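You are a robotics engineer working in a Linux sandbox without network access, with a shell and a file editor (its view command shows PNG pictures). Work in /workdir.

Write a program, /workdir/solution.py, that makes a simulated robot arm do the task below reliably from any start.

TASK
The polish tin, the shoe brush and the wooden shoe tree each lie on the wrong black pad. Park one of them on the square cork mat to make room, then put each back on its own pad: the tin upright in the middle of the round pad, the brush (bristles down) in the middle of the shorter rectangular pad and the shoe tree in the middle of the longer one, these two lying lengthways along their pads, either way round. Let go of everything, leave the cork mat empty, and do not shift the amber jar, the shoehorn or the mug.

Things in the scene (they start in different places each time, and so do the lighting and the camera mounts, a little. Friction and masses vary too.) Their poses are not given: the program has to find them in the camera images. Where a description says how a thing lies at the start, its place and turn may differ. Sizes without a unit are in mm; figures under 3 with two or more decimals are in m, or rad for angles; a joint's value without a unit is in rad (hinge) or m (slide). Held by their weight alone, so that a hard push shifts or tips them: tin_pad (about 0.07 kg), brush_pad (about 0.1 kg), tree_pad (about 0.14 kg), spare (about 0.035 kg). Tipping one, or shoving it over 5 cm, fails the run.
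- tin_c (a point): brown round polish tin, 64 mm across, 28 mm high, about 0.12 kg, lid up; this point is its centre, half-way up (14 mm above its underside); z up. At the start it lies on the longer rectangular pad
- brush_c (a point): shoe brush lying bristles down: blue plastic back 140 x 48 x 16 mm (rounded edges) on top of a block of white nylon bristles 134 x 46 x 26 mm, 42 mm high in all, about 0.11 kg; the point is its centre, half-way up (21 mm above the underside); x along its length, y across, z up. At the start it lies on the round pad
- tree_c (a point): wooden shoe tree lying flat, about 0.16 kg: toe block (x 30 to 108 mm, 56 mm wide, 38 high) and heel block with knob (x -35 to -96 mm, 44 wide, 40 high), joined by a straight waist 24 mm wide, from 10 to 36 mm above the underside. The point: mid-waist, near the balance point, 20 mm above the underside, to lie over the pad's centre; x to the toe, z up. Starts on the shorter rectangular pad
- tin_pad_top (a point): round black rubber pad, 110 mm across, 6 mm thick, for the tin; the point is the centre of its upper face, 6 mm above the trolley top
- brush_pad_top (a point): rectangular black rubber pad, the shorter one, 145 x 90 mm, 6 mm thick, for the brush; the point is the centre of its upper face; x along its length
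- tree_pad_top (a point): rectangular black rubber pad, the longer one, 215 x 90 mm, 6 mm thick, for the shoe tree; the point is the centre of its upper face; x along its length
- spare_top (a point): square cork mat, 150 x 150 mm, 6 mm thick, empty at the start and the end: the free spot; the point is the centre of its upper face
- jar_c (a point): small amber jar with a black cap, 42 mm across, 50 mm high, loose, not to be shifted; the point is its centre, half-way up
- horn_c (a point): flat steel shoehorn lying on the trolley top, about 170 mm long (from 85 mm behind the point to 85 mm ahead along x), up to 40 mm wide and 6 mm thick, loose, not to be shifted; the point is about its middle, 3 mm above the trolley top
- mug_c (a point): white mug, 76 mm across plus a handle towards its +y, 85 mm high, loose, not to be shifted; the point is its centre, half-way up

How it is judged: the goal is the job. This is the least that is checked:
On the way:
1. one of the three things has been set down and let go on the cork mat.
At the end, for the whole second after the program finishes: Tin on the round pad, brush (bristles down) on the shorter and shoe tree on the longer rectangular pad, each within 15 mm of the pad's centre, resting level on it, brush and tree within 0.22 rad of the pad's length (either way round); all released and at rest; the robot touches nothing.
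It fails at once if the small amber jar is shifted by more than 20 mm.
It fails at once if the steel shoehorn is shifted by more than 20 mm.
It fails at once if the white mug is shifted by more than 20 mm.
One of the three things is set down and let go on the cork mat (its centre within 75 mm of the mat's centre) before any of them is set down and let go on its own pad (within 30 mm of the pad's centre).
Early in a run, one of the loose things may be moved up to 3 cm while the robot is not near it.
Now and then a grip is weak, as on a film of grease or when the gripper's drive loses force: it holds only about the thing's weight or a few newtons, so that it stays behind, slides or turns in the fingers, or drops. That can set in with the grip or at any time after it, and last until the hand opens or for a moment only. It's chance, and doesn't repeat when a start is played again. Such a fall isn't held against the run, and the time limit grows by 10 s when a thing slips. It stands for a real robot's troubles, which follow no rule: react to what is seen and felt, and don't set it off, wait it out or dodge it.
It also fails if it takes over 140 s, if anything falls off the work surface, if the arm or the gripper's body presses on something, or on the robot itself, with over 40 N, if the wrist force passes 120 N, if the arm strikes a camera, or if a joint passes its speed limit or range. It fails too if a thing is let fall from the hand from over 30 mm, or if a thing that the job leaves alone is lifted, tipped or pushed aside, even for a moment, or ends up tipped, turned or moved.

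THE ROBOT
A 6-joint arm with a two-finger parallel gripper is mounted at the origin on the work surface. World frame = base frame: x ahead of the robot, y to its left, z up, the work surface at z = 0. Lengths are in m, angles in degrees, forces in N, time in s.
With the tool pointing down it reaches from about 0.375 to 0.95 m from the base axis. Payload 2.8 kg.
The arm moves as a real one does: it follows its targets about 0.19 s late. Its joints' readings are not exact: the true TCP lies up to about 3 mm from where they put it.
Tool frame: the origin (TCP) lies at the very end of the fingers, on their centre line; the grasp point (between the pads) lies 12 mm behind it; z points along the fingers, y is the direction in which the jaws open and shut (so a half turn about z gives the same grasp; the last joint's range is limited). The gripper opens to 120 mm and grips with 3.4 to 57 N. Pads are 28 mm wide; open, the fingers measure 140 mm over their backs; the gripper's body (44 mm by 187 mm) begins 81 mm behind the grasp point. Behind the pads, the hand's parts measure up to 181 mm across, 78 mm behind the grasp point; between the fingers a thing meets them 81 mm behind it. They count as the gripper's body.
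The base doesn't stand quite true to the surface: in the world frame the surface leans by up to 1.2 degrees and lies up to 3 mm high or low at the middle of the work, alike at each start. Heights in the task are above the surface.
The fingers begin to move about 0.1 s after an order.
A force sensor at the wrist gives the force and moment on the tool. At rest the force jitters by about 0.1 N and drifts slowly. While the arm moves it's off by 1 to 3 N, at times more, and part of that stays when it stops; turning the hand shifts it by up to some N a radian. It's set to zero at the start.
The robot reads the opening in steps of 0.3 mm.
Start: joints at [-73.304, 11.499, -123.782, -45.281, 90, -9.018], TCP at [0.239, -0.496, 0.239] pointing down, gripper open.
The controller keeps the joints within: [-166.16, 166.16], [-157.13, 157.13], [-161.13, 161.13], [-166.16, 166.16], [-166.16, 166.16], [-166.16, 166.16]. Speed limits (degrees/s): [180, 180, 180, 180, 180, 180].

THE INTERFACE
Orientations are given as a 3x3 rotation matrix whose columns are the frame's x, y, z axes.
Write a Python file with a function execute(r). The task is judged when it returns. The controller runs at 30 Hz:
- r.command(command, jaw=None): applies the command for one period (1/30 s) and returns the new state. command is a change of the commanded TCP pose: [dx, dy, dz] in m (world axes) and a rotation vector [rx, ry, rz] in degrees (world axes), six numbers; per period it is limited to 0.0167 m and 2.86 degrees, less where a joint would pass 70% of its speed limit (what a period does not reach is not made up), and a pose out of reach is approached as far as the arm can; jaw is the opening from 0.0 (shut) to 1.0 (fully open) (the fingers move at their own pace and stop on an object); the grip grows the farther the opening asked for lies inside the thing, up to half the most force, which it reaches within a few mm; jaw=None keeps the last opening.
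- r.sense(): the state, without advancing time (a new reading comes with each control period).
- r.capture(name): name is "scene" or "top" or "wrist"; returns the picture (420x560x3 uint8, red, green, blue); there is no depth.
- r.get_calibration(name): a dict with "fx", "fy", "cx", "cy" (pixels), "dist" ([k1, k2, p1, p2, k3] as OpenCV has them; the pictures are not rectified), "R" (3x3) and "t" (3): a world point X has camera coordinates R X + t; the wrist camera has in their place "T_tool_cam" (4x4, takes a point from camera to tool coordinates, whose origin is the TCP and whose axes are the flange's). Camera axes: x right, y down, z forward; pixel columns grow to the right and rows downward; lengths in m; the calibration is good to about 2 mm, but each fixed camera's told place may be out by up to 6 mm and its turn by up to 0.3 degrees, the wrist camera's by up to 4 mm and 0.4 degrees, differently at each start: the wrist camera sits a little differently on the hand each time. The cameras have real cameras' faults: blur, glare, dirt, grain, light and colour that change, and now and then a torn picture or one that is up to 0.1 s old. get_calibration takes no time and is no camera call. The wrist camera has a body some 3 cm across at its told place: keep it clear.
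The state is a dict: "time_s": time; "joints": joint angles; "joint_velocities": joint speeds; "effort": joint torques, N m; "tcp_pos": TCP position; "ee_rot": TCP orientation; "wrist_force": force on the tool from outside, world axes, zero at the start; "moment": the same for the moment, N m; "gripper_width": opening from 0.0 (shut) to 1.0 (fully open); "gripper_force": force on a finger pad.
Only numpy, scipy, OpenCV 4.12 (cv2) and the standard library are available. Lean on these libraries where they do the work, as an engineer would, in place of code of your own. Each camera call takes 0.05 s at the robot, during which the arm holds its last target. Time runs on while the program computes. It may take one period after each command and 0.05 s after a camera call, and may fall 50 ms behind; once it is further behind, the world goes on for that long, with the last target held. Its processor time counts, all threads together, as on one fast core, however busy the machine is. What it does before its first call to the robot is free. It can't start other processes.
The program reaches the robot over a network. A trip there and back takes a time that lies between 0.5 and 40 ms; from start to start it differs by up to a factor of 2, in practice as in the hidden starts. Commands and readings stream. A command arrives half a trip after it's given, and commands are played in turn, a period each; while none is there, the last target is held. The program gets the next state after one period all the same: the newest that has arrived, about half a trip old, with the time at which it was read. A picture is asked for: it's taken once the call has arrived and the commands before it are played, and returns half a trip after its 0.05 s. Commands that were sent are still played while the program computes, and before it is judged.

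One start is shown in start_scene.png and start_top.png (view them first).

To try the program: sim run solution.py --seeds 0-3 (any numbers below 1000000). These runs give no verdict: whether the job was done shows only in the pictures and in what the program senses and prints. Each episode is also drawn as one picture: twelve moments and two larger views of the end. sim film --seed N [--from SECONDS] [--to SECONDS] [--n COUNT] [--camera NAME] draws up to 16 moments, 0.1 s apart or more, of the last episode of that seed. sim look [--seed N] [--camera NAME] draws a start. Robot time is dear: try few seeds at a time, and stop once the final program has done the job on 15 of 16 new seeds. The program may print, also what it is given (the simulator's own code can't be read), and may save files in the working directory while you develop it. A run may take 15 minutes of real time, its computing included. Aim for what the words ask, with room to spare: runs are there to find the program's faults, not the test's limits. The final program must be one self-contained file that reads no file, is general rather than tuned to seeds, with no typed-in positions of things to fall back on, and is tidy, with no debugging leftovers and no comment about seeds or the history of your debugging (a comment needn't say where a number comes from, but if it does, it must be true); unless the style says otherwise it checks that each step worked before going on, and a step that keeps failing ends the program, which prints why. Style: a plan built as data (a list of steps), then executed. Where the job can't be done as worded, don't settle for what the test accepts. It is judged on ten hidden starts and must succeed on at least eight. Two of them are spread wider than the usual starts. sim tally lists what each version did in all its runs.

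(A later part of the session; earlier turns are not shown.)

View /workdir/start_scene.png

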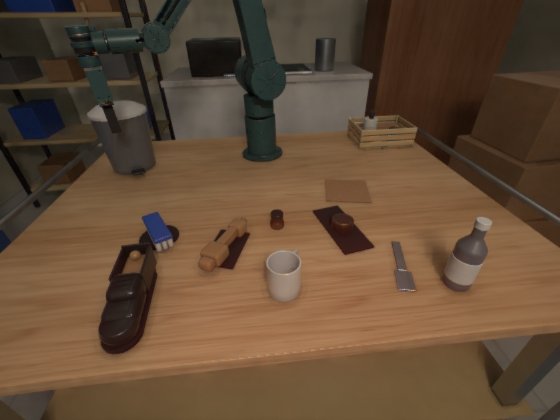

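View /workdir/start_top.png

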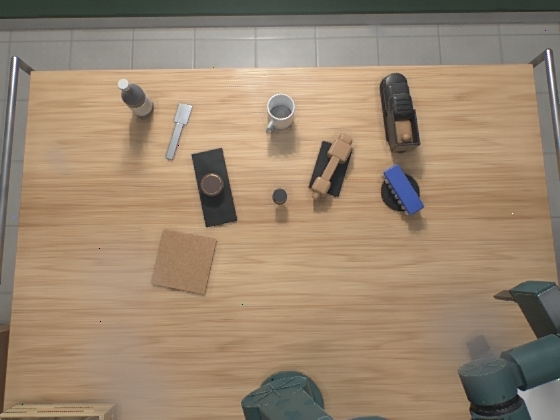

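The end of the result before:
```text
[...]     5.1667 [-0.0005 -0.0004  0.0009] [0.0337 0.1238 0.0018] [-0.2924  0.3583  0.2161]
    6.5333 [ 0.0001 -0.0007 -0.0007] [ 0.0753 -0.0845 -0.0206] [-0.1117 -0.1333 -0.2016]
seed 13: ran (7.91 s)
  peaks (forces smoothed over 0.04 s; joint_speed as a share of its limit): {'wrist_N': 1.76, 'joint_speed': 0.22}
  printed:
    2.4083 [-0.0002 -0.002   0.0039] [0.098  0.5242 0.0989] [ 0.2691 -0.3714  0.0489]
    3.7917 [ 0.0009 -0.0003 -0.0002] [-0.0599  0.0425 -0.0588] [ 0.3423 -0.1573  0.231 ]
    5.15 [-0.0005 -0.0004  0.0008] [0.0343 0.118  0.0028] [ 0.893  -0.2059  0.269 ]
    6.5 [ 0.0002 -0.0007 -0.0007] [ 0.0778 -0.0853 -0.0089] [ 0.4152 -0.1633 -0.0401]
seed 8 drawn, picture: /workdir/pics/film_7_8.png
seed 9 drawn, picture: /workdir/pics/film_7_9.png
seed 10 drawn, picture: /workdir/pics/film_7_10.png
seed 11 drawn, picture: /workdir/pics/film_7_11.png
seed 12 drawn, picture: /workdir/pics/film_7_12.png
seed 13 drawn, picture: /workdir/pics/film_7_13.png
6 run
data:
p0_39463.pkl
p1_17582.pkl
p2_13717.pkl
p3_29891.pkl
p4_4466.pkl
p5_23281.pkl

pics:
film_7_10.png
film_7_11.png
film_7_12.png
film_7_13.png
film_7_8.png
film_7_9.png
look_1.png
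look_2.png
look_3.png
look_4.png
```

```bash
cd /workdir; python3 -c "
import cv2,numpy as np,pickle,glob
rows=[]
for f in sorted(glob.glob('data/p*')):
    D=pickle.load(open(f,'rb'))
    rows.append(np.hstack([D['scene'][0]]+[D['wrist'][i][1] for i in (0,2,3)])[:,:,::-1])
    print(D['cal']['wrist'], -D['cal']['top']['R'].T@D['cal']['top']['t'])
cv2.imwrite('m0.png',np.vstack(rows[:3]));cv2.imwrite('m1.png',np.vstack(rows[3:]))
"
```

View /workdir/m0.png

View /workdir/m1.png

```text
{'fx': 234.325, 'fy': 251.05499999999998, 'cx': 269.49, 'cy': 201.13500000000002, 'dist': array([0., 0., 0., 0., 0.]), 'T_tool_cam': array([[ 1.69139986e-04, -9.57550479e-01, -2.88265593e-01,
         8.31181832e-02],
       [ 9.99999945e-01,  7.97282296e-05,  3.21912064e-04,
        -3.29785854e-03],
       [-2.85264146e-04, -2.88265631e-01,  9.57550440e-01,
        -1.61913357e-01],
       [ 0.00000000e+00,  0.00000000e+00,  0.00000000e+00,
         1.00000000e+00]])} [0.34980575 0.03637575 1.20392845]
{'fx': 234.325, 'fy': 251.05499999999998, 'cx': 269.49, 'cy': 201.13500000000002, 'dist': array([0., 0., 0., 0., 0.]), 'T_tool_cam': array([[ 1.69139986e-04, -9.57550479e-01, -2.88265593e-01,
         8.31215998e-02],
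       [ 9.99999945e-01,  7.97282296e-05,  3.21912064e-04,
        -3.30455656e-03],
       [-2.85264146e-04, -2.88265631e-01,  9.57550440e-01,
        -1.61921462e-01],
       [ 0.00000000e+00,  0.00000000e+00,  0.00000000e+00,
         1.00000000e+00]])} [0.37144273 0.0453939  1.19508894]
{'fx': 234.325, 'fy': 251.05499999999998, 'cx': 269.49, 'cy': 201.13500000000002, 'dist': array([0., 0., 0., 0., 0.]), 'T_tool_cam': array([[ 1.69139986e-04, -9.57550479e-01, -2.88265593e-01,
         8.31215725e-02],
       [ 9.99999945e-01,  7.97282296e-05,  3.21912064e-04,
        -3.29248512e-03],
       [-2.85264146e-04, -2.88265631e-01,  9.57550440e-01,
        -1.61918702e-01],
       [ 0.00000000e+00,  0.00000000e+00,  0.00000000e+00,
         1.00000000e+00]])} [0.37621404 0.02744577 1.2098137 ]
{'fx': 234.325, 'fy': 251.05499999999998, 'cx': 269.49, 'cy': 201.13500000000002, 'dist': array([0., 0., 0., 0., 0.]), 'T_tool_cam': array([[ 1.69139986e-04, -9.57550479e-01, -2.88265593e-01,
         8.31221059e-02],
       [ 9.99999945e-01,  7.97282296e-05,  3.21912064e-04,
        -3.30191236e-03],
       [-2.85264146e-04, -2.88265631e-01,  9.57550440e-01,
        -1.61921834e-01],
       [ 0.00000000e+00,  0.00000000e+00,  0.00000000e+00,
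         1.00000000e+00]])} [0.34636793 0.02902334 1.20989013]
{'fx': 234.325, 'fy': 251.05499999999998, 'cx': 269.49, 'cy': 201.13500000000002, 'dist': array([0., 0., 0., 0., 0.]), 'T_tool_cam': array([[ 1.69139986e-04, -9.57550479e-01, -2.88265593e-01,
         8.31216086e-02],
       [ 9.99999945e-01,  7.97282296e-05,  3.21912064e-04,
        -3.29793401e-03],
       [-2.85264146e-04, -2.88265631e-01,  9.57550440e-01,
        -1.61919969e-01],
       [ 0.00000000e+00,  0.00000000e+00,  0.00000000e+00,
         1.00000000e+00]])} [0.35909316 0.04350227 1.19235598]
{'fx': 234.325, 'fy': 251.05499999999998, 'cx': 269.49, 'cy': 201.13500000000002, 'dist': array([0., 0., 0., 0., 0.]), 'T_tool_cam': array([[ 1.69139986e-04, -9.57550479e-01, -2.88265593e-01,
         8.31183320e-02],
       [ 9.99999945e-01,  7.97282296e-05,  3.21912064e-04,
        -3.30091842e-03],
       [-2.85264146e-04, -2.88265631e-01,  9.57550440e-01,
        -1.61914326e-01],
       [ 0.00000000e+00,  0.00000000e+00,  0.00000000e+00,
         1.00000000e+00]])} [0.37371565 0.03424528 1.20604455]
```

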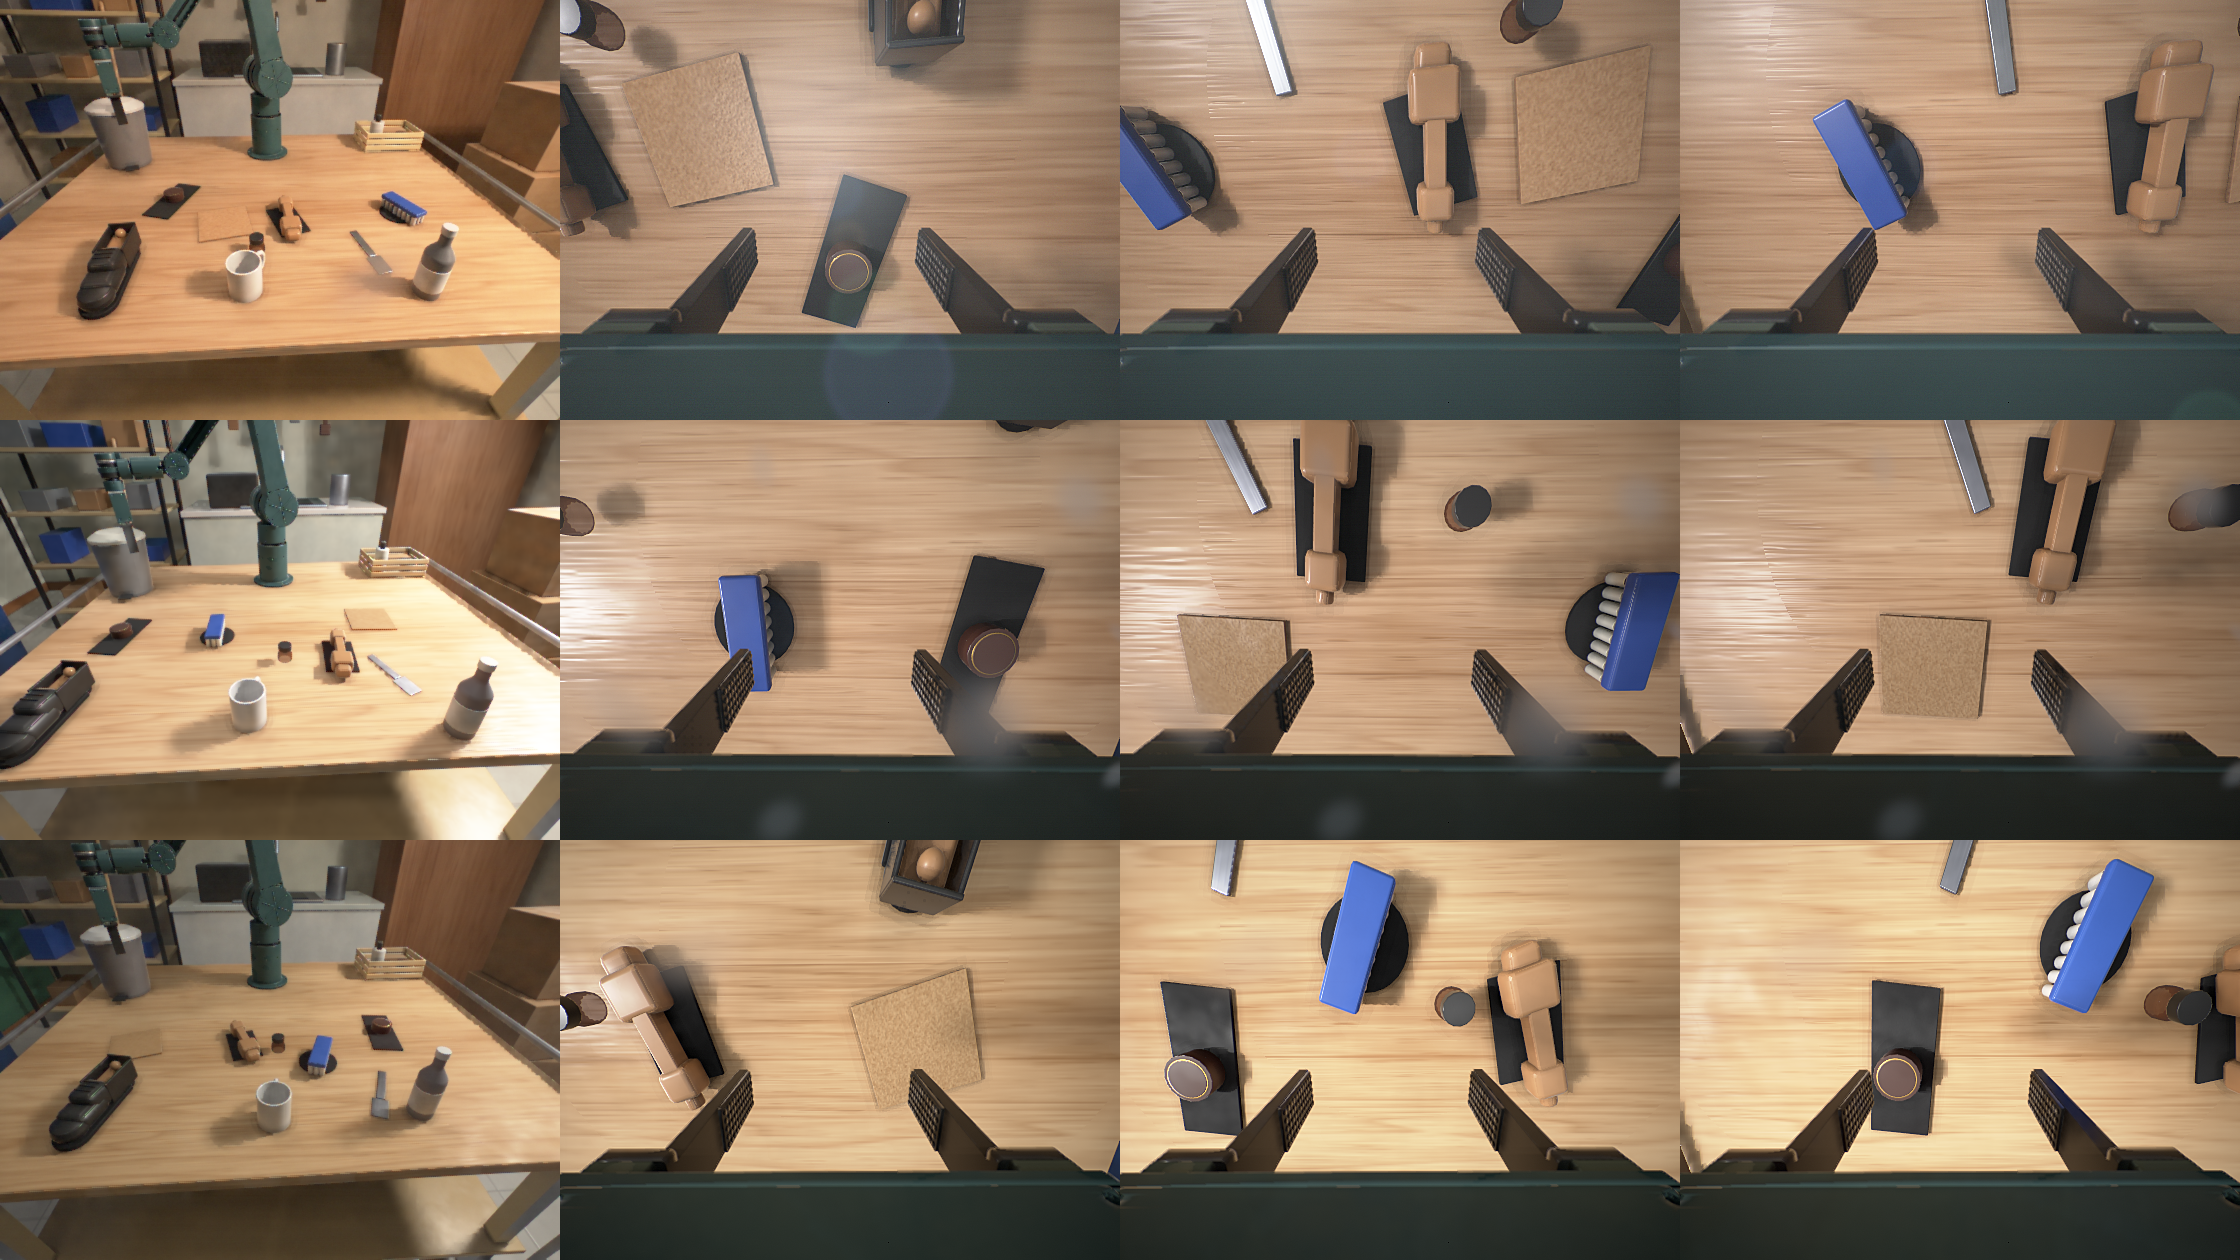

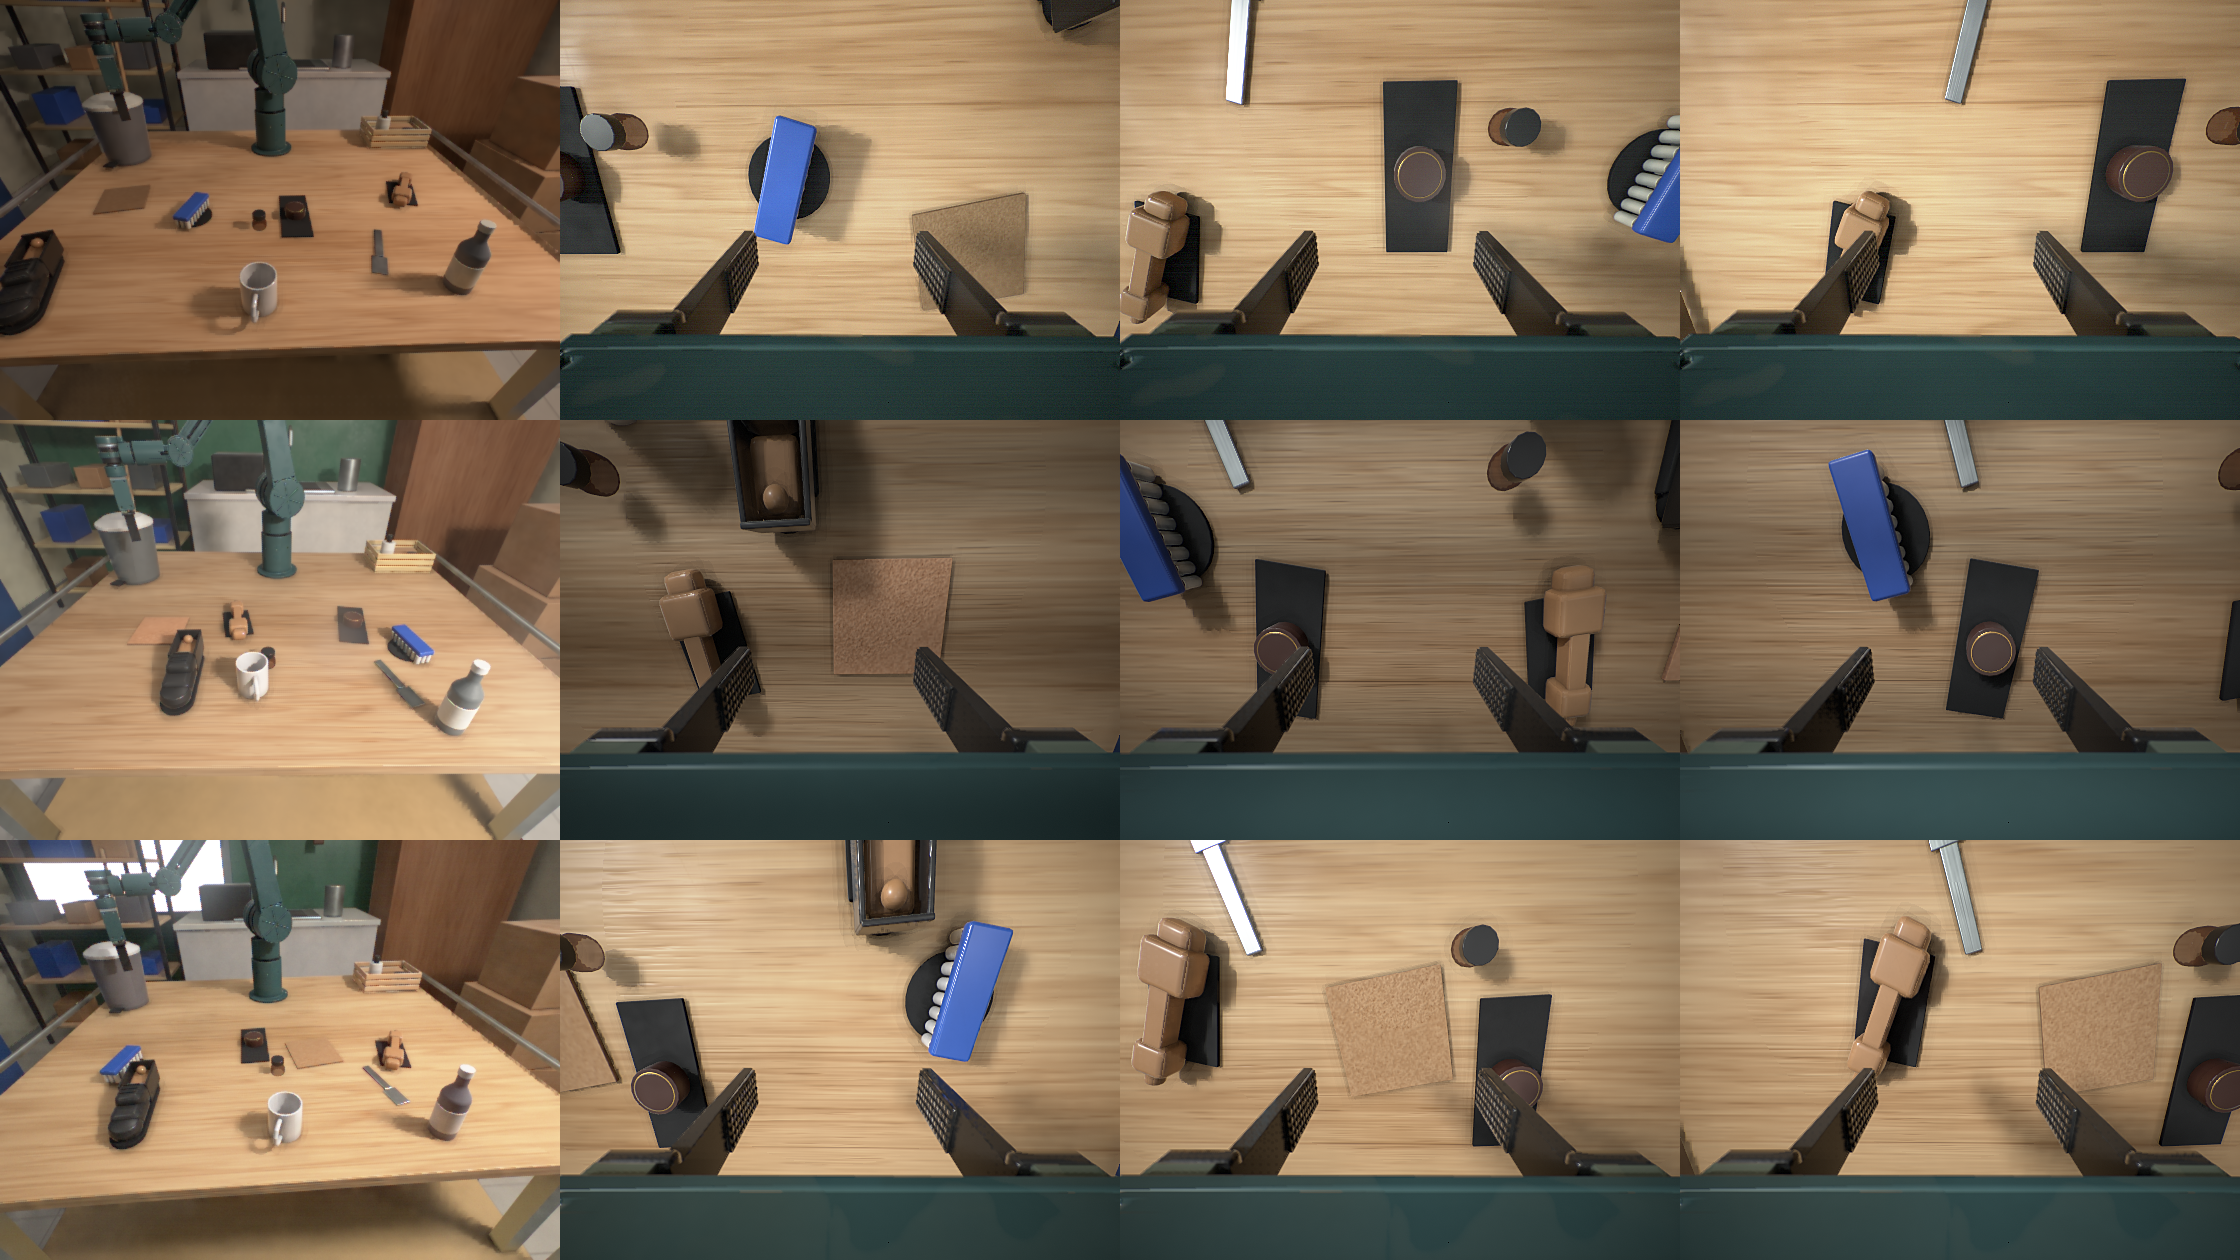

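```bash
cd /workdir; cat > zoom.py <<'E'
import cv2,numpy as np,pickle,glob
fs=sorted(glob.glob('data/p*'))
def bev(k,i,c,z,half=0.125,res=0.0004):
    D=pickle.load(open(fs[k],'rb')); s,im=D['wrist'][i]; cal=D['cal']['wrist']
    T=np.eye(4);T[:3,:3]=s['ee_rot'];T[:3,3]=s['tcp_pos'];T=np.linalg.inv(T@cal['T_tool_cam'])
    K=np.array([[cal['fx'],0,cal['cx']],[0,cal['fy'],cal['cy']],[0,0,1]])
    H=K@np.c_[T[:3,0],T[:3,1],T[:3,2]*z+T[:3,3]]
    p=np.linalg.solve(H,[*c,1]);p=p[:2]/p[2];print(p)
    A=np.array([[0,-res,p[0]+half],[-res,0,p[1]+half],[0,0,1]])
    n=int(2*half/res)
    o=cv2.warpPerspective(im,H@A,(n,n),flags=cv2.WARP_INVERSE_MAP|cv2.INTER_CUBIC)[:,:,::-1].copy()
    for g in range(0,n,25): o[g,:8]=255;o[:8,g]=255
    return o
cv2.imwrite('m0.png',np.vstack([np.hstack([bev(0,2,(315,135),.036),bev(3,2,(300,170),.034),bev(3,0,(225,175),.045)]),np.hstack([bev(5,3,(210,150),.036),bev(2,2,(335,165),.05),bev(4,0,(330,195),.006)])]))
E
python3 zoom.py
```

View /workdir/m0.png

```text
[0.57322196 0.05066187]
[0.53525514 0.06616278]
[ 0.5321886  -0.24700028]
[0.5578579  0.37112497]
[0.54322642 0.02921961]
[ 0.49897842 -0.38206997]
```

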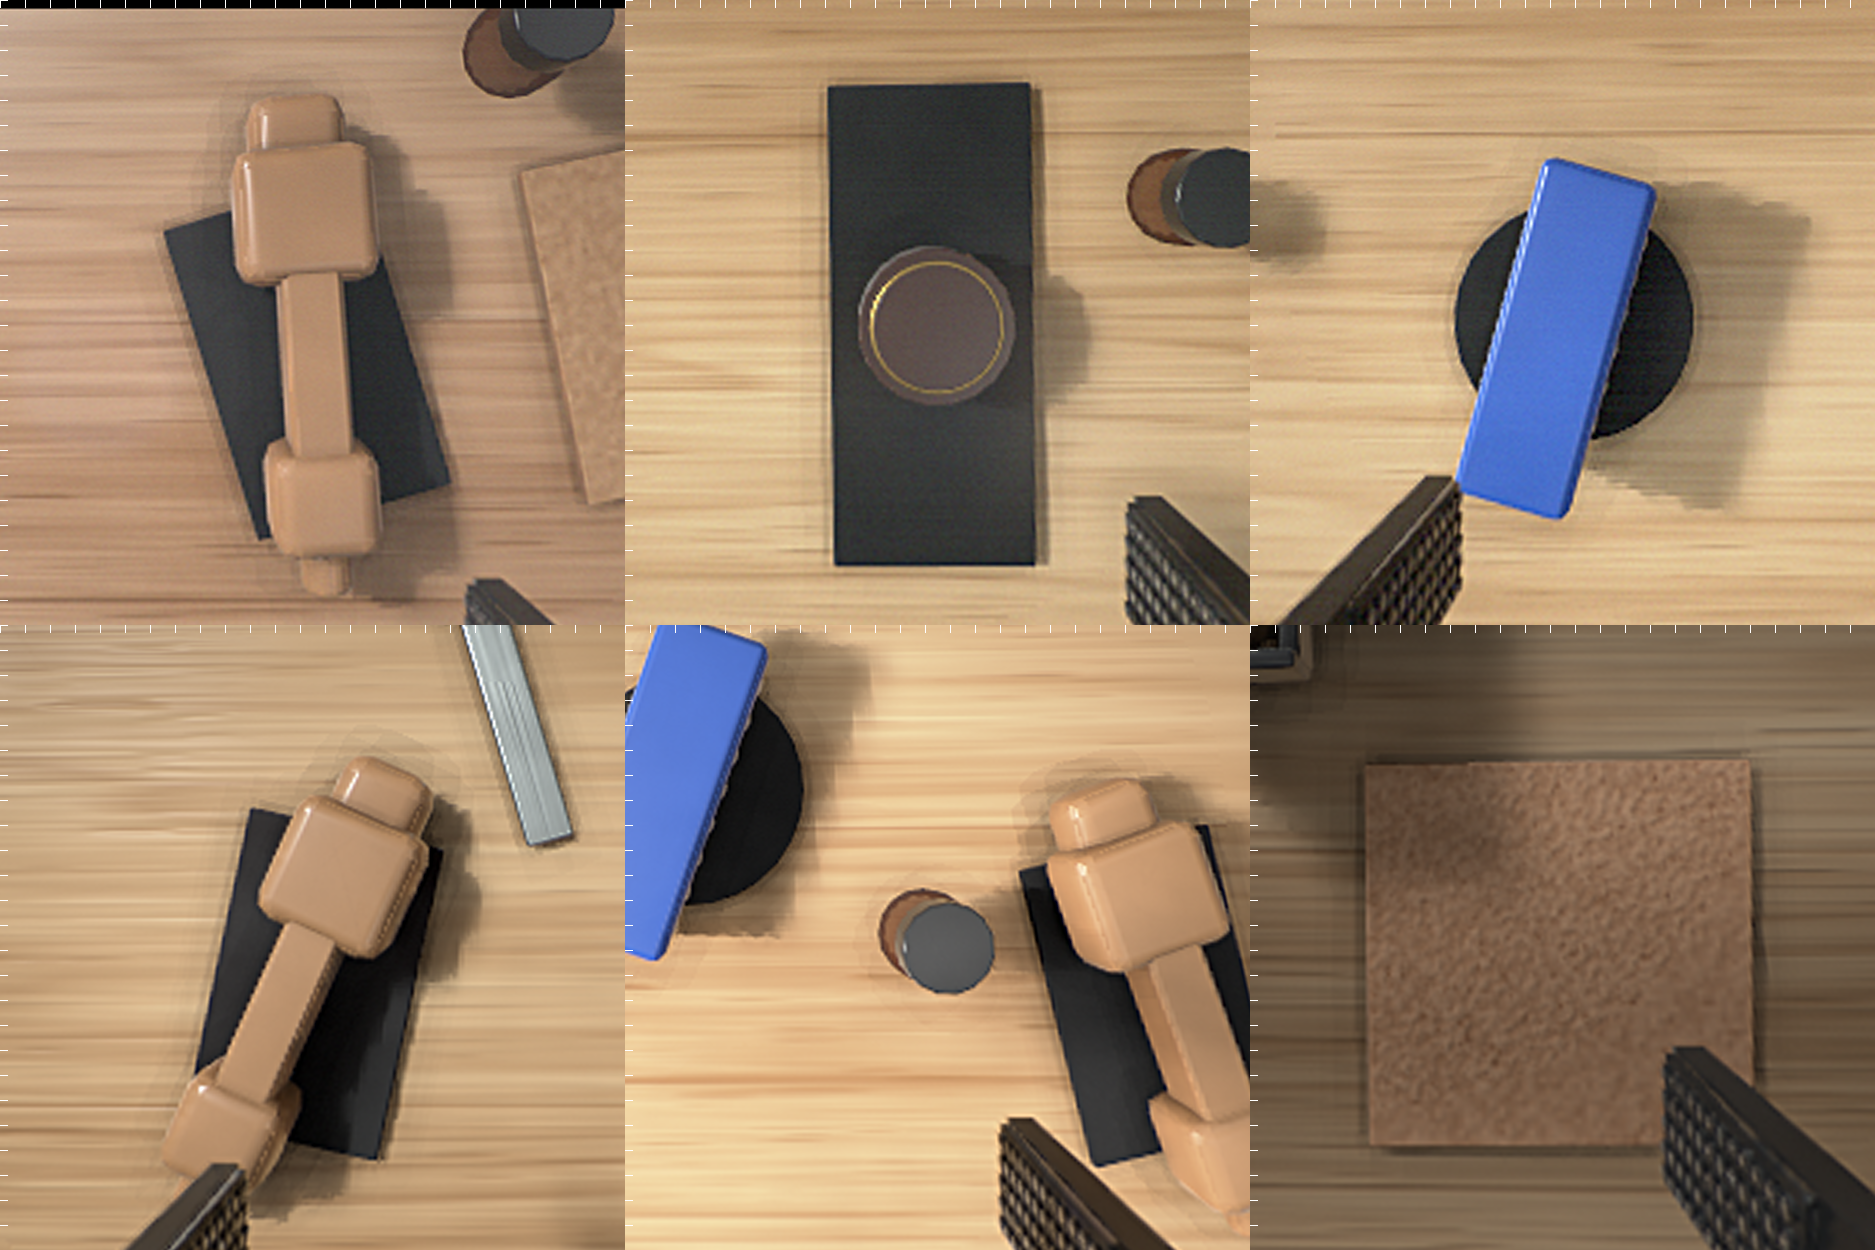

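```bash
cd /workdir; cat > part_vision.py <<'E'
"""Put the polish tin, the shoe brush and the shoe tree back on their own pads.

Things are found by matching their outlines in the top and wrist pictures, measured again
from close by before every move, and checked after it. The job itself is PLAN, at the end.
"""
from dataclasses import dataclass, replace

import cv2
import numpy as np
from scipy import ndimage, sparse
from scipy.optimize import least_squares
from scipy.spatial.transform import Rotation

cv2.setNumThreads(1)

# ---------------------------------------------------------------------------- shapes

PAD = 0.006                                     # thickness of the pads and the mat
WORK_AREA = ((0.24, 0.93), (-0.60, 0.60))       # x and y range that is searched


def box(x0, x1, width, z0, z1, rounding=0.0):
    """Points whose convex hull is a box with rounded edges."""
    r = rounding
    core = np.array([(x, y, z) for x in (x0 + r, x1 - r)
                     for y in (r - width / 2, width / 2 - r) for z in (z0 + r, z1 - r)])
    if not r:
        return core
    rays = np.array([d for d in np.ndindex(3, 3, 3) if d != (1, 1, 1)]) - 1.0
    rays /= np.linalg.norm(rays, axis=1, keepdims=True)
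    return (core[:, None] + r * rays).reshape(-1, 3)


def cylinder(radius, z0, z1):
    a = np.linspace(0, 2 * np.pi, 36, endpoint=False)
    return np.vstack([np.c_[radius * np.cos(a), radius * np.sin(a), np.full(36, z)]
                      for z in (z0, z1)])


@dataclass(frozen=True)
class Shape:
    """A thing in its own frame: origin in the middle of its underside, x along it."""
    parts: tuple            # convex pieces
    tone: str               # the colour channel that its face shows in
    level: float            # height of its outline as seen from above
    period: float           # turn after which it looks the same; 0 if it is round
    width: float = 0.0      # between the jaws
    grip_z: float = 0.0     # height of the finger tips when it is gripped

    @property
    def points(self):
        return np.vstack(self.parts)


SHAPES = {
    "tin": Shape((cylinder(0.032, 0, 0.027),), "dark", 0.026, 0, 0.064, 0.008),
    "brush": Shape((box(-0.07, 0.07, 0.048, 0.026, 0.042, 0.004),),
                   "blue", 0.038, np.pi, 0.048, 0.014),
    "tree": Shape((box(0.030, 0.086, 0.056, 0, 0.038, 0.008),
                   box(0.070, 0.108, 0.040, 0, 0.028, 0.008),
                   box(-0.040, 0.035, 0.024, 0.010, 0.036, 0.003),
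                   box(-0.079, -0.035, 0.044, 0, 0.040, 0.008),
                   box(-0.096, -0.070, 0.018, 0.015, 0.033, 0.005)),
                  "wood", 0.028, 2 * np.pi, 0.024, 0.010),
    "round pad": Shape((cylinder(0.055, 0, PAD),), "dark", PAD, 0),
    "short pad": Shape((box(-0.0725, 0.0725, 0.09, 0, PAD),), "dark", PAD, np.pi),
    "long pad": Shape((box(-0.1075, 0.1075, 0.09, 0, PAD),), "dark", PAD, np.pi),
    "mat": Shape((box(-0.075, 0.075, 0.15, 0, PAD),), "plain", PAD, np.pi / 2),
    "jar": Shape((cylinder(0.019, 0.040, 0.050),), "dark", 0.048, 0),
}
STARTS_ON = {"brush": "round pad", "tin": "long pad", "tree": "short pad"}


@dataclass(frozen=True)
class Pose:
    x: float
    y: float
    z: float
    yaw: float = 0.0
    pitch: float = 0.0

    @property
    def xy(self):
        return np.array([self.x, self.y])

    def apply(self, points):
        rot = Rotation.from_euler("ZY", [self.yaw, self.pitch]).as_matrix()
        return points @ rot.T + (self.x, self.y, self.z)


def wrap(angle, period):
    return (angle + period / 2) % period - period / 2


def ramp(value, zero, one):
    return np.clip((value - zero) / (one - zero), 0, 1).astype(np.float32)


def unit(angle):
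    return np.array([np.cos(angle), np.sin(angle)])


class Grid:
    """A level grid of cells; rows run along x and columns along y."""

    def __init__(self, area, cell):
        self.cell = cell
        self.origin = np.array([area[0][0], area[1][0]])
        self.shape = tuple(int(round((hi - lo) / cell)) + 1 for lo, hi in area)
        self.xy = np.moveaxis(np.indices(self.shape), 0, -1) * cell + self.origin

    @classmethod
    def around(cls, xy, half, cell):
        half = cell * np.ceil(half / cell)
        return cls([(c - half, c + half) for c in xy], cell)

    def index(self, xy):
        ij = np.round((xy - self.origin) / self.cell).astype(int)
        return np.clip(ij, 0, np.array(self.shape) - 1)

    def points(self, z):
        return np.dstack([self.xy, np.broadcast_to(z, self.shape)])

    def footprint(self, parts, pose, margin=0.0):
        mask = np.zeros(self.shape, np.uint8)
        for part in parts:
            cells = (pose.apply(part)[:, :2] - self.origin) / self.cell
            hull = cv2.convexHull(np.round(16 * cells[:, ::-1]).astype(np.int32))
            cv2.fillConvexPoly(mask, hull, 1, shift=4)
        return cv2.distanceTransform(1 - mask, cv2.DIST_L2, 5) * self.cell <= margin


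# ---------------------------------------------------------------------------- vision

class View:
    """A picture with its camera; a wrist picture also knows where the hand hides things."""

    def __init__(self, image, cal, state=None):
        K = np.array([[cal["fx"], 0, cal["cx"]], [0, cal["fy"], cal["cy"]], [0, 0, 1]])
        self.K = K
        self.image = cv2.undistort(image, K, np.asarray(cal["dist"])) if np.any(cal["dist"]) else image
        self.valid = np.ones(image.shape[:2], np.uint8)
        self.close = state is not None
        if state is None:
            self.R, self.t = np.asarray(cal["R"]), np.asarray(cal["t"])
        else:
            mount = np.asarray(cal["T_tool_cam"])
            self.R = (state["ee_rot"] @ mount[:3, :3]).T
            self.t = -self.R @ (state["tcp_pos"] + state["ee_rot"] @ mount[:3, 3])
            self.hide_hand(state)
        self.log = cv2.log(cv2.GaussianBlur(self.image.astype(np.float32), (0, 0), 0.7) + 12)

    def hide_hand(self, state):
        finger = box(-0.016, 0.016, 0.018, -0.095, 0.003)
        shift = np.array([0, state["gripper_width"] * 0.06 + 0.005, 0])
        for part in (finger + shift, finger - shift, box(-0.05, 0.024, 0.3, -0.11, -0.088)):
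            pixels = self.project(part @ state["ee_rot"].T + state["tcp_pos"])
            cv2.fillConvexPoly(self.valid, cv2.convexHull(pixels.astype(np.int32)), 0)

    def project(self, points):
        p = (points @ self.R.T + self.t) @ self.K.T
        return (p[..., :2] / np.maximum(p[..., 2:], 1e-3)).astype(np.float32)

    @staticmethod
    def sample(layer, pixels, border=cv2.BORDER_CONSTANT):
        return cv2.remap(layer, pixels, None, cv2.INTER_LINEAR, borderMode=border)

    def tones(self):
        """How dark, blue and wood-like each pixel is, judged against the table around it."""
        small = self.image[4::8, 4::8].copy()
        seen = self.valid[4::8, 4::8] > 0
        small[~seen] = np.median(small[seen], axis=0)
        table = cv2.medianBlur(small, 31 if self.close else 17)
        table = cv2.resize(np.log(table.astype(np.float32) + 12), self.valid.shape[::-1])
        light = cv2.transform(self.log - table, np.full((1, 3), 1 / 3))
        warmth = self.log[..., 0] - self.log[..., 2]
        table_warmth = table[..., 0] - table[..., 2]
        wood = ramp(warmth / np.maximum(table_warmth, 0.1), 0.4, 0.7) * ramp(light, -0.9, -0.55)
        return {"dark": ramp(light, -0.15, -0.65), "blue": ramp(warmth, -0.05, -0.35), "wood": wood}


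class Overhead:
    """A view laid flat on a level grid, in which outlines are searched for."""
    BINS = 12

    def __init__(self, view, tones, grid, z):
        self.grid = grid
        pixels = view.project(grid.points(z))
        self.valid = cv2.erode(view.sample(view.valid, pixels), np.ones((3, 3))).astype(np.float32)
        self.tones = {name: view.sample(layer, pixels) for name, layer in tones.items()}
        flat = cv2.GaussianBlur(view.sample(view.log, pixels, cv2.BORDER_REPLICATE), (0, 0), 0.7)
        gx, gy = (cv2.Sobel(flat, cv2.CV_32F, *d, scale=1 / 8) for d in ((0, 1), (1, 0)))
        xx, xy, yy = (cv2.GaussianBlur(cv2.transform(g, np.ones((1, 3))), (0, 0), 0.8)
                      for g in (gx * gx, gx * gy, gy * gy))
        self.edges = []
        for a in np.arange(self.BINS) * np.pi / self.BINS:
            # Contrast across this direction less that along it, measured against the wood's grain.
            excess = np.maximum(float(np.cos(2 * a)) * (xx - yy) + float(2 * np.sin(2 * a)) * xy, 0)
            grain = np.percentile(excess[::4, ::4], 65) * 3 + 2e-4
            aligned = (excess / (xx + yy + 1e-9)) ** 2
            self.edges.append(aligned * excess / (excess + float(grain)) * self.valid)
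        self.tones["plain"] = self.tones["wood"] * ramp(xx + yy, 0.01, 0.002)

    def gather(self, layers, offsets):
        """Mean over the offsets (in m) of each one's layer, for every cell as the origin."""
        rows, cols = self.grid.shape
        total = np.zeros((rows, cols), np.float32)
        for layer, (i, j) in zip(layers, np.round(offsets / self.grid.cell).astype(int).tolist()):
            total[max(-i, 0):rows - max(i, 0), max(-j, 0):cols - max(j, 0)] += \
                layer[max(i, 0):rows + min(i, 0), max(j, 0):cols + min(j, 0)]
        return total / len(offsets)

    def match(self, shape, step):
        """Best score and its yaw for the shape standing at each cell."""
        rim, normals, face = template(shape)
        tone = self.tones[shape.tone] * self.valid
        yaws = np.arange(0, shape.period, step) if shape.period else np.zeros(1)
        scores = []
        for yaw in yaws:
            turn = np.array([unit(yaw), unit(yaw + np.pi / 2)])
            bins = np.round((normals + yaw) / np.pi * self.BINS).astype(int) % self.BINS
            edge = self.gather([self.edges[b] for b in bins], rim @ turn)
            scores.append(edge * (0.25 + 0.75 * self.gather([tone] * len(face), face @ turn)))
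        scores = np.array(scores)
        return scores.max(axis=0), yaws[scores.argmax(axis=0)]


def template(shape):
    """Points on a shape's outline from above, their normals' angles, and points on its face."""
    grid = Grid.around((0, 0), 0.125, 0.001)
    mask = grid.footprint(shape.parts, Pose(0, 0, 0)).astype(np.uint8)
    outline = cv2.findContours(mask, cv2.RETR_EXTERNAL, cv2.CHAIN_APPROX_NONE)[0][0][:, 0, ::-1]
    along = np.roll(outline, -3, axis=0) - np.roll(outline, 3, axis=0)
    pick = np.linspace(0, len(outline), 48, endpoint=False).astype(int)
    rim = outline[pick] * grid.cell + grid.origin
    normals = np.arctan2(along[pick, 0], -along[pick, 1])
    depth = cv2.distanceTransform(mask, cv2.DIST_L2, 5)
    inner = grid.xy[(depth > 8) & (depth < 20)]
    return rim, normals, inner[np.linspace(0, len(inner) - 1, 20).astype(int)]


def silhouette(view, shape, pose, others=()):
    """Visible points (shape frame) on the shape's outline in the view, and their pixel normals."""
    def hull_of(part, at):
        pixels = view.project(at.apply(part))
        order = cv2.convexHull(pixels, returnPoints=False)[:, 0]
        return part[order], pixels[order]

    hulls = [hull_of(part, pose) for part in shape.parts]
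    free = view.valid.copy()
    for other, at in others:
        for part in other.parts:
            corners = np.round(hull_of(part, at)[1]).astype(np.int32)
            cv2.fillConvexPoly(free, corners, 0)
            cv2.polylines(free, [corners], True, 0, 7)
    points, normals, count = [], [], 0
    for k, (corners, pixels) in enumerate(hulls):
        sides = np.roll(pixels, -1, axis=0) - pixels
        lengths = np.linalg.norm(sides, axis=1) + 1e-6
        ends = np.cumsum(lengths)
        marks = np.arange(1, ends[-1], 3.0)
        side = np.searchsorted(ends, marks)
        share = (1 - (ends[side] - marks) / lengths[side])[:, None]
        p = corners[side] * (1 - share) + np.roll(corners, -1, axis=0)[side] * share
        spots = view.project(pose.apply(p))
        outer = np.array([all(cv2.pointPolygonTest(h[1], spot, True) < -1.5
                              for m, h in enumerate(hulls) if m != k) for spot in spots.tolist()])
        keep = outer & (view.sample(free, spots[None])[0] > 0)
        count += outer.sum()
        points.append(p[keep])
        normals.append((sides[:, ::-1] * (1, -1) / lengths[:, None])[side][keep])
    points = np.vstack(points)
    return points, np.vstack(normals), len(points) / max(count, 1)


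def fit(view, shape, pose, free, others=(), reaches=(5, 3.5, 2.5, 2)):
    """Draw the outline onto the picture's edges by varying the pose's fields named in `free`,
    which gives each one's uncertainty. Returns the pose and the share of outline confirmed."""
    steps = np.arange(-8, 8.1, 0.5)
    sigmas = np.array(list(free.values()))
    start = pose

    def moved(change):
        return replace(start, **{k: getattr(start, k) + c for k, c in zip(free, change * sigmas)})

    change, quality = np.zeros(len(free)), 0.0
    for reach in reaches:
        points, normals, visible = silhouette(view, shape, pose, others)
        if visible < 0.2:
            return start, 0.0
        pixels = view.project(pose.apply(points))
        rays = pixels[:, None] + steps[:, None] * normals[:, None]
        tangent = normals[:, None, ::-1] * (1, -1)
        profile = sum(view.sample(view.log, (rays + k * tangent).astype(np.float32), cv2.BORDER_REPLICATE)
                      for k in (-1.5, 0, 1.5)) / 3
        slope = np.gradient(profile, 0.5, axis=1)
        contrast = np.linalg.norm(slope, axis=2) + 2 * np.abs(slope[..., 0] - slope[..., 2])
        peaks = contrast * (contrast >= ndimage.maximum_filter1d(contrast, 3, axis=1))
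        best = np.argmax(np.sqrt(peaks) * np.exp(-0.5 * (steps / reach) ** 2), axis=1)
        weight = ramp(peaks[np.arange(len(best)), best], 0.02, 0.08)
        targets = pixels + steps[best, None] * normals

        def gaps(c):
            return np.sum((view.project(moved(c).apply(points)).astype(float) - targets) * normals, axis=1)

        base = gaps(change)
        jacobian = np.array([(gaps(change + d) - base) * 20 for d in np.eye(len(free)) / 20]).T
        A = np.vstack([jacobian * weight[:, None], np.eye(len(free))])
        b = np.r_[base * weight, change]
        change = change + least_squares(lambda d: A @ d + b, np.zeros(len(free)), lambda d: A.copy(),
                                        loss="cauchy", f_scale=reach / 3, max_nfev=12).x
        pose = moved(change)
        quality = float(np.mean(weight * (np.abs(gaps(change)) < 1.5)))
    return pose, quality
E
cat > t1.py <<'E'
from part_vision import *
import pickle,glob,time
cal=pickle.load(open(sorted(glob.glob('data/p*'))[2],'rb'))['cal']['top']
grid=Grid(WORK_AREA,0.004)
def detect(view):
    tones=view.tones(); lo=Overhead(view,tones,grid,PAD); hi=Overhead(view,tones,grid,0.038)
    M={n:(lo if s.level==PAD else hi).match(s,np.radians(7.5)) for n,s in SHAPES.items()}
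    out={};taken=np.zeros(grid.shape,bool);txt=''
    def best(S,n):
        nonlocal txt
        S=np.where(taken,0,S);ij=np.unravel_index(S.argmax(),S.shape)
        far=np.linalg.norm(grid.xy-grid.xy[ij],axis=2)>0.09
        txt+=' %s %.2f/%.2f'%(n,S.max(),(S*far).max());return ij
    for t,p in STARTS_ON.items():
        ij=best(M[p][0]+ndimage.maximum_filter(M[t][0],19),p); out[p]=Pose(*grid.xy[ij],0,M[p][1][ij])
        near=np.linalg.norm(grid.xy-out[p].xy,axis=2)<0.05
        ij=np.unravel_index((M[t][0]*near).argmax(),grid.shape); out[t]=Pose(*grid.xy[ij],PAD,M[t][1][ij])
        taken|=grid.footprint(SHAPES[p].parts,out[p],0.02)
    ij=best(M['jar'][0],'jar');out['jar']=Pose(*grid.xy[ij],0)
    for p in STARTS_ON.values(): taken|=grid.footprint(SHAPES[p].parts,out[p],0.06)
    ij=best(M['mat'][0],'mat');out['mat']=Pose(*grid.xy[ij],0,M['mat'][1][ij])
    return out,txt
ims=[]
for s in range(4,40):
    im=cv2.imread(f'tops/{s}.png')[:,:,::-1].copy();t=time.process_time();v=View(im,cal);out,txt=detect(v);print(s,'%.2f'%(time.process_time()-t),txt)
    for n,p in out.items():
        for q in v.project(p.apply(silhouette(v,SHAPES[n],p)[0])): cv2.circle(im,tuple(np.round(q).astype(int).tolist()),0,(0,255,0),-1)
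    ims.append(im[40:340,20:540,::-1])
for k in range(2): cv2.imwrite(f'm{k}.png',np.vstack([np.hstack(ims[k*18+i*3:k*18+i*3+3]) for i in range(6)]))
E
python3 t1.py
```

```text
4 0.88  round pad 0.93/0.51 long pad 1.37/0.93 short pad 1.02/0.82 jar 0.76/0.50 mat 0.65/0.35
5 0.94  round pad 1.06/0.64 long pad 1.52/0.98 short pad 1.05/1.00 jar 0.78/0.51 mat 0.55/0.40
6 0.78  round pad 1.04/0.58 long pad 1.49/0.93 short pad 0.97/0.81 jar 0.74/0.47 mat 0.62/0.35
7 0.85  round pad 1.04/0.61 long pad 1.38/1.02 short pad 1.01/0.91 jar 0.81/0.47 mat 0.55/0.37
8 0.86  round pad 1.04/0.63 long pad 1.59/0.97 short pad 0.99/0.83 jar 0.80/0.36 mat 0.60/0.36
9 0.77  round pad 1.00/0.59 long pad 1.49/0.93 short pad 0.98/0.80 jar 0.65/0.46 mat 0.50/0.30
10 1.05  round pad 1.05/0.56 long pad 1.32/1.02 short pad 1.06/0.89 jar 0.79/0.45 mat 0.52/0.30
11 0.83  round pad 1.00/0.60 long pad 1.09/0.63 short pad 0.61/0.55 jar 0.68/0.45 mat 0.49/0.36
12 0.91  round pad 1.08/0.53 long pad 1.44/0.97 short pad 0.98/0.92 jar 0.75/0.59 mat 0.54/0.38
13 0.94  round pad 0.87/0.55 long pad 1.41/0.89 short pad 0.91/0.87 jar 0.71/0.47 mat 0.55/0.36
14 1.02  round pad 1.07/0.61 long pad 1.15/0.97 short pad 1.01/0.98 jar 0.73/0.48 mat 0.41/0.40
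15 0.99  round pad 1.10/0.54 long pad 1.36/0.90 short pad 1.06/0.90 jar 0.62/0.45 mat 0.52/0.33
16 0.86  round pad 1.00/0.57 long pad 1.23/0.95 short pad 0.92/0.87 jar 0.73/0.47 mat 0.60/0.35
17 0.89  round pad 0.83/0.64 long pad 1.28/1.03 short pad 1.03/0.92 jar 0.78/0.48 mat 0.58/0.33
18 0.83  round pad 0.96/0.53 long pad 1.39/0.94 short pad 1.03/0.87 jar 0.73/0.55 mat 0.62/0.33
19 0.79  round pad 0.96/0.60 long pad 1.48/1.07 short pad 0.98/0.98 jar 0.74/0.44 mat 0.57/0.34
20 0.93  round pad 0.81/0.58 long pad 1.15/0.90 short pad 0.93/0.81 jar 0.65/0.44 mat 0.48/0.39
21 0.82  round pad 0.75/0.57 long pad 1.49/1.00 short pad 1.04/0.86 jar 0.75/0.42 mat 0.44/0.34
22 0.83  round pad 1.05/0.65 long pad 1.58/1.07 short pad 1.05/0.90 jar 0.72/0.48 mat 0.40/0.39
23 1.03  round pad 1.00/0.61 long pad 1.66/1.08 short pad 1.00/0.99 jar 0.75/0.44 mat 0.54/0.33
24 0.75  round pad 0.93/0.64 long pad 1.62/1.02 short pad 0.96/0.84 jar 0.77/0.46 mat 0.48/0.33
25 0.82  round pad 1.14/0.57 long pad 1.46/0.89 short pad 0.95/0.82 jar 0.77/0.55 mat 0.66/0.34
26 0.89  round pad 1.08/0.68 long pad 1.50/0.95 short pad 1.02/0.87 jar 0.79/0.50 mat 0.46/0.31
27 0.79  round pad 1.05/0.60 long pad 1.60/1.09 short pad 0.94/0.85 jar 0.82/0.49 mat 0.47/0.34
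28 0.92  round pad 1.19/0.57 long pad 1.33/1.08 short pad 0.98/0.90 jar 0.80/0.49 mat 0.58/0.35
29 0.82  round pad 1.05/0.61 long pad 1.65/1.09 short pad 0.94/0.84 jar 0.77/0.44 mat 0.40/0.36
30 0.83  round pad 1.07/0.60 long pad 1.44/0.98 short pad 1.05/1.01 jar 0.76/0.57 mat 0.46/0.43
31 0.99  round pad 1.02/0.56 long pad 1.12/0.88 short pad 1.04/0.81 jar 0.78/0.47 mat 0.47/0.30
32 0.88  round pad 1.09/0.53 long pad 1.00/0.92 short pad 1.05/0.86 jar 0.67/0.38 mat 0.46/0.38
33 0.90  round pad 1.10/0.55 long pad 1.29/1.10 short pad 0.99/0.86 jar 0.71/0.44 mat 0.32/0.31
34 0.99  round pad 0.89/0.63 long pad 1.32/1.05 short pad 1.01/0.90 jar 0.82/0.47 mat 0.63/0.37
35 0.78  round pad 0.91/0.59 long pad 1.43/0.93 short pad 0.95/0.81 jar 0.75/0.42 mat 0.49/0.40
36 0.83  round pad 1.02/0.61 long pad 1.60/0.98 short pad 1.05/0.84 jar 0.77/0.47 mat 0.65/0.46
37 0.89  round pad 1.10/0.63 long pad 1.51/1.04 short pad 1.01/0.93 jar 0.72/0.45 mat 0.50/0.37
38 0.90  round pad 1.07/0.54 long pad 1.61/0.91 short pad 1.00/0.83 jar 0.57/0.52 mat 0.77/0.32
39 0.89  round pad 1.02/0.58 long pad 1.41/0.69 short pad 0.94/0.86 jar 0.46/0.31 mat 0.44/0.32
```

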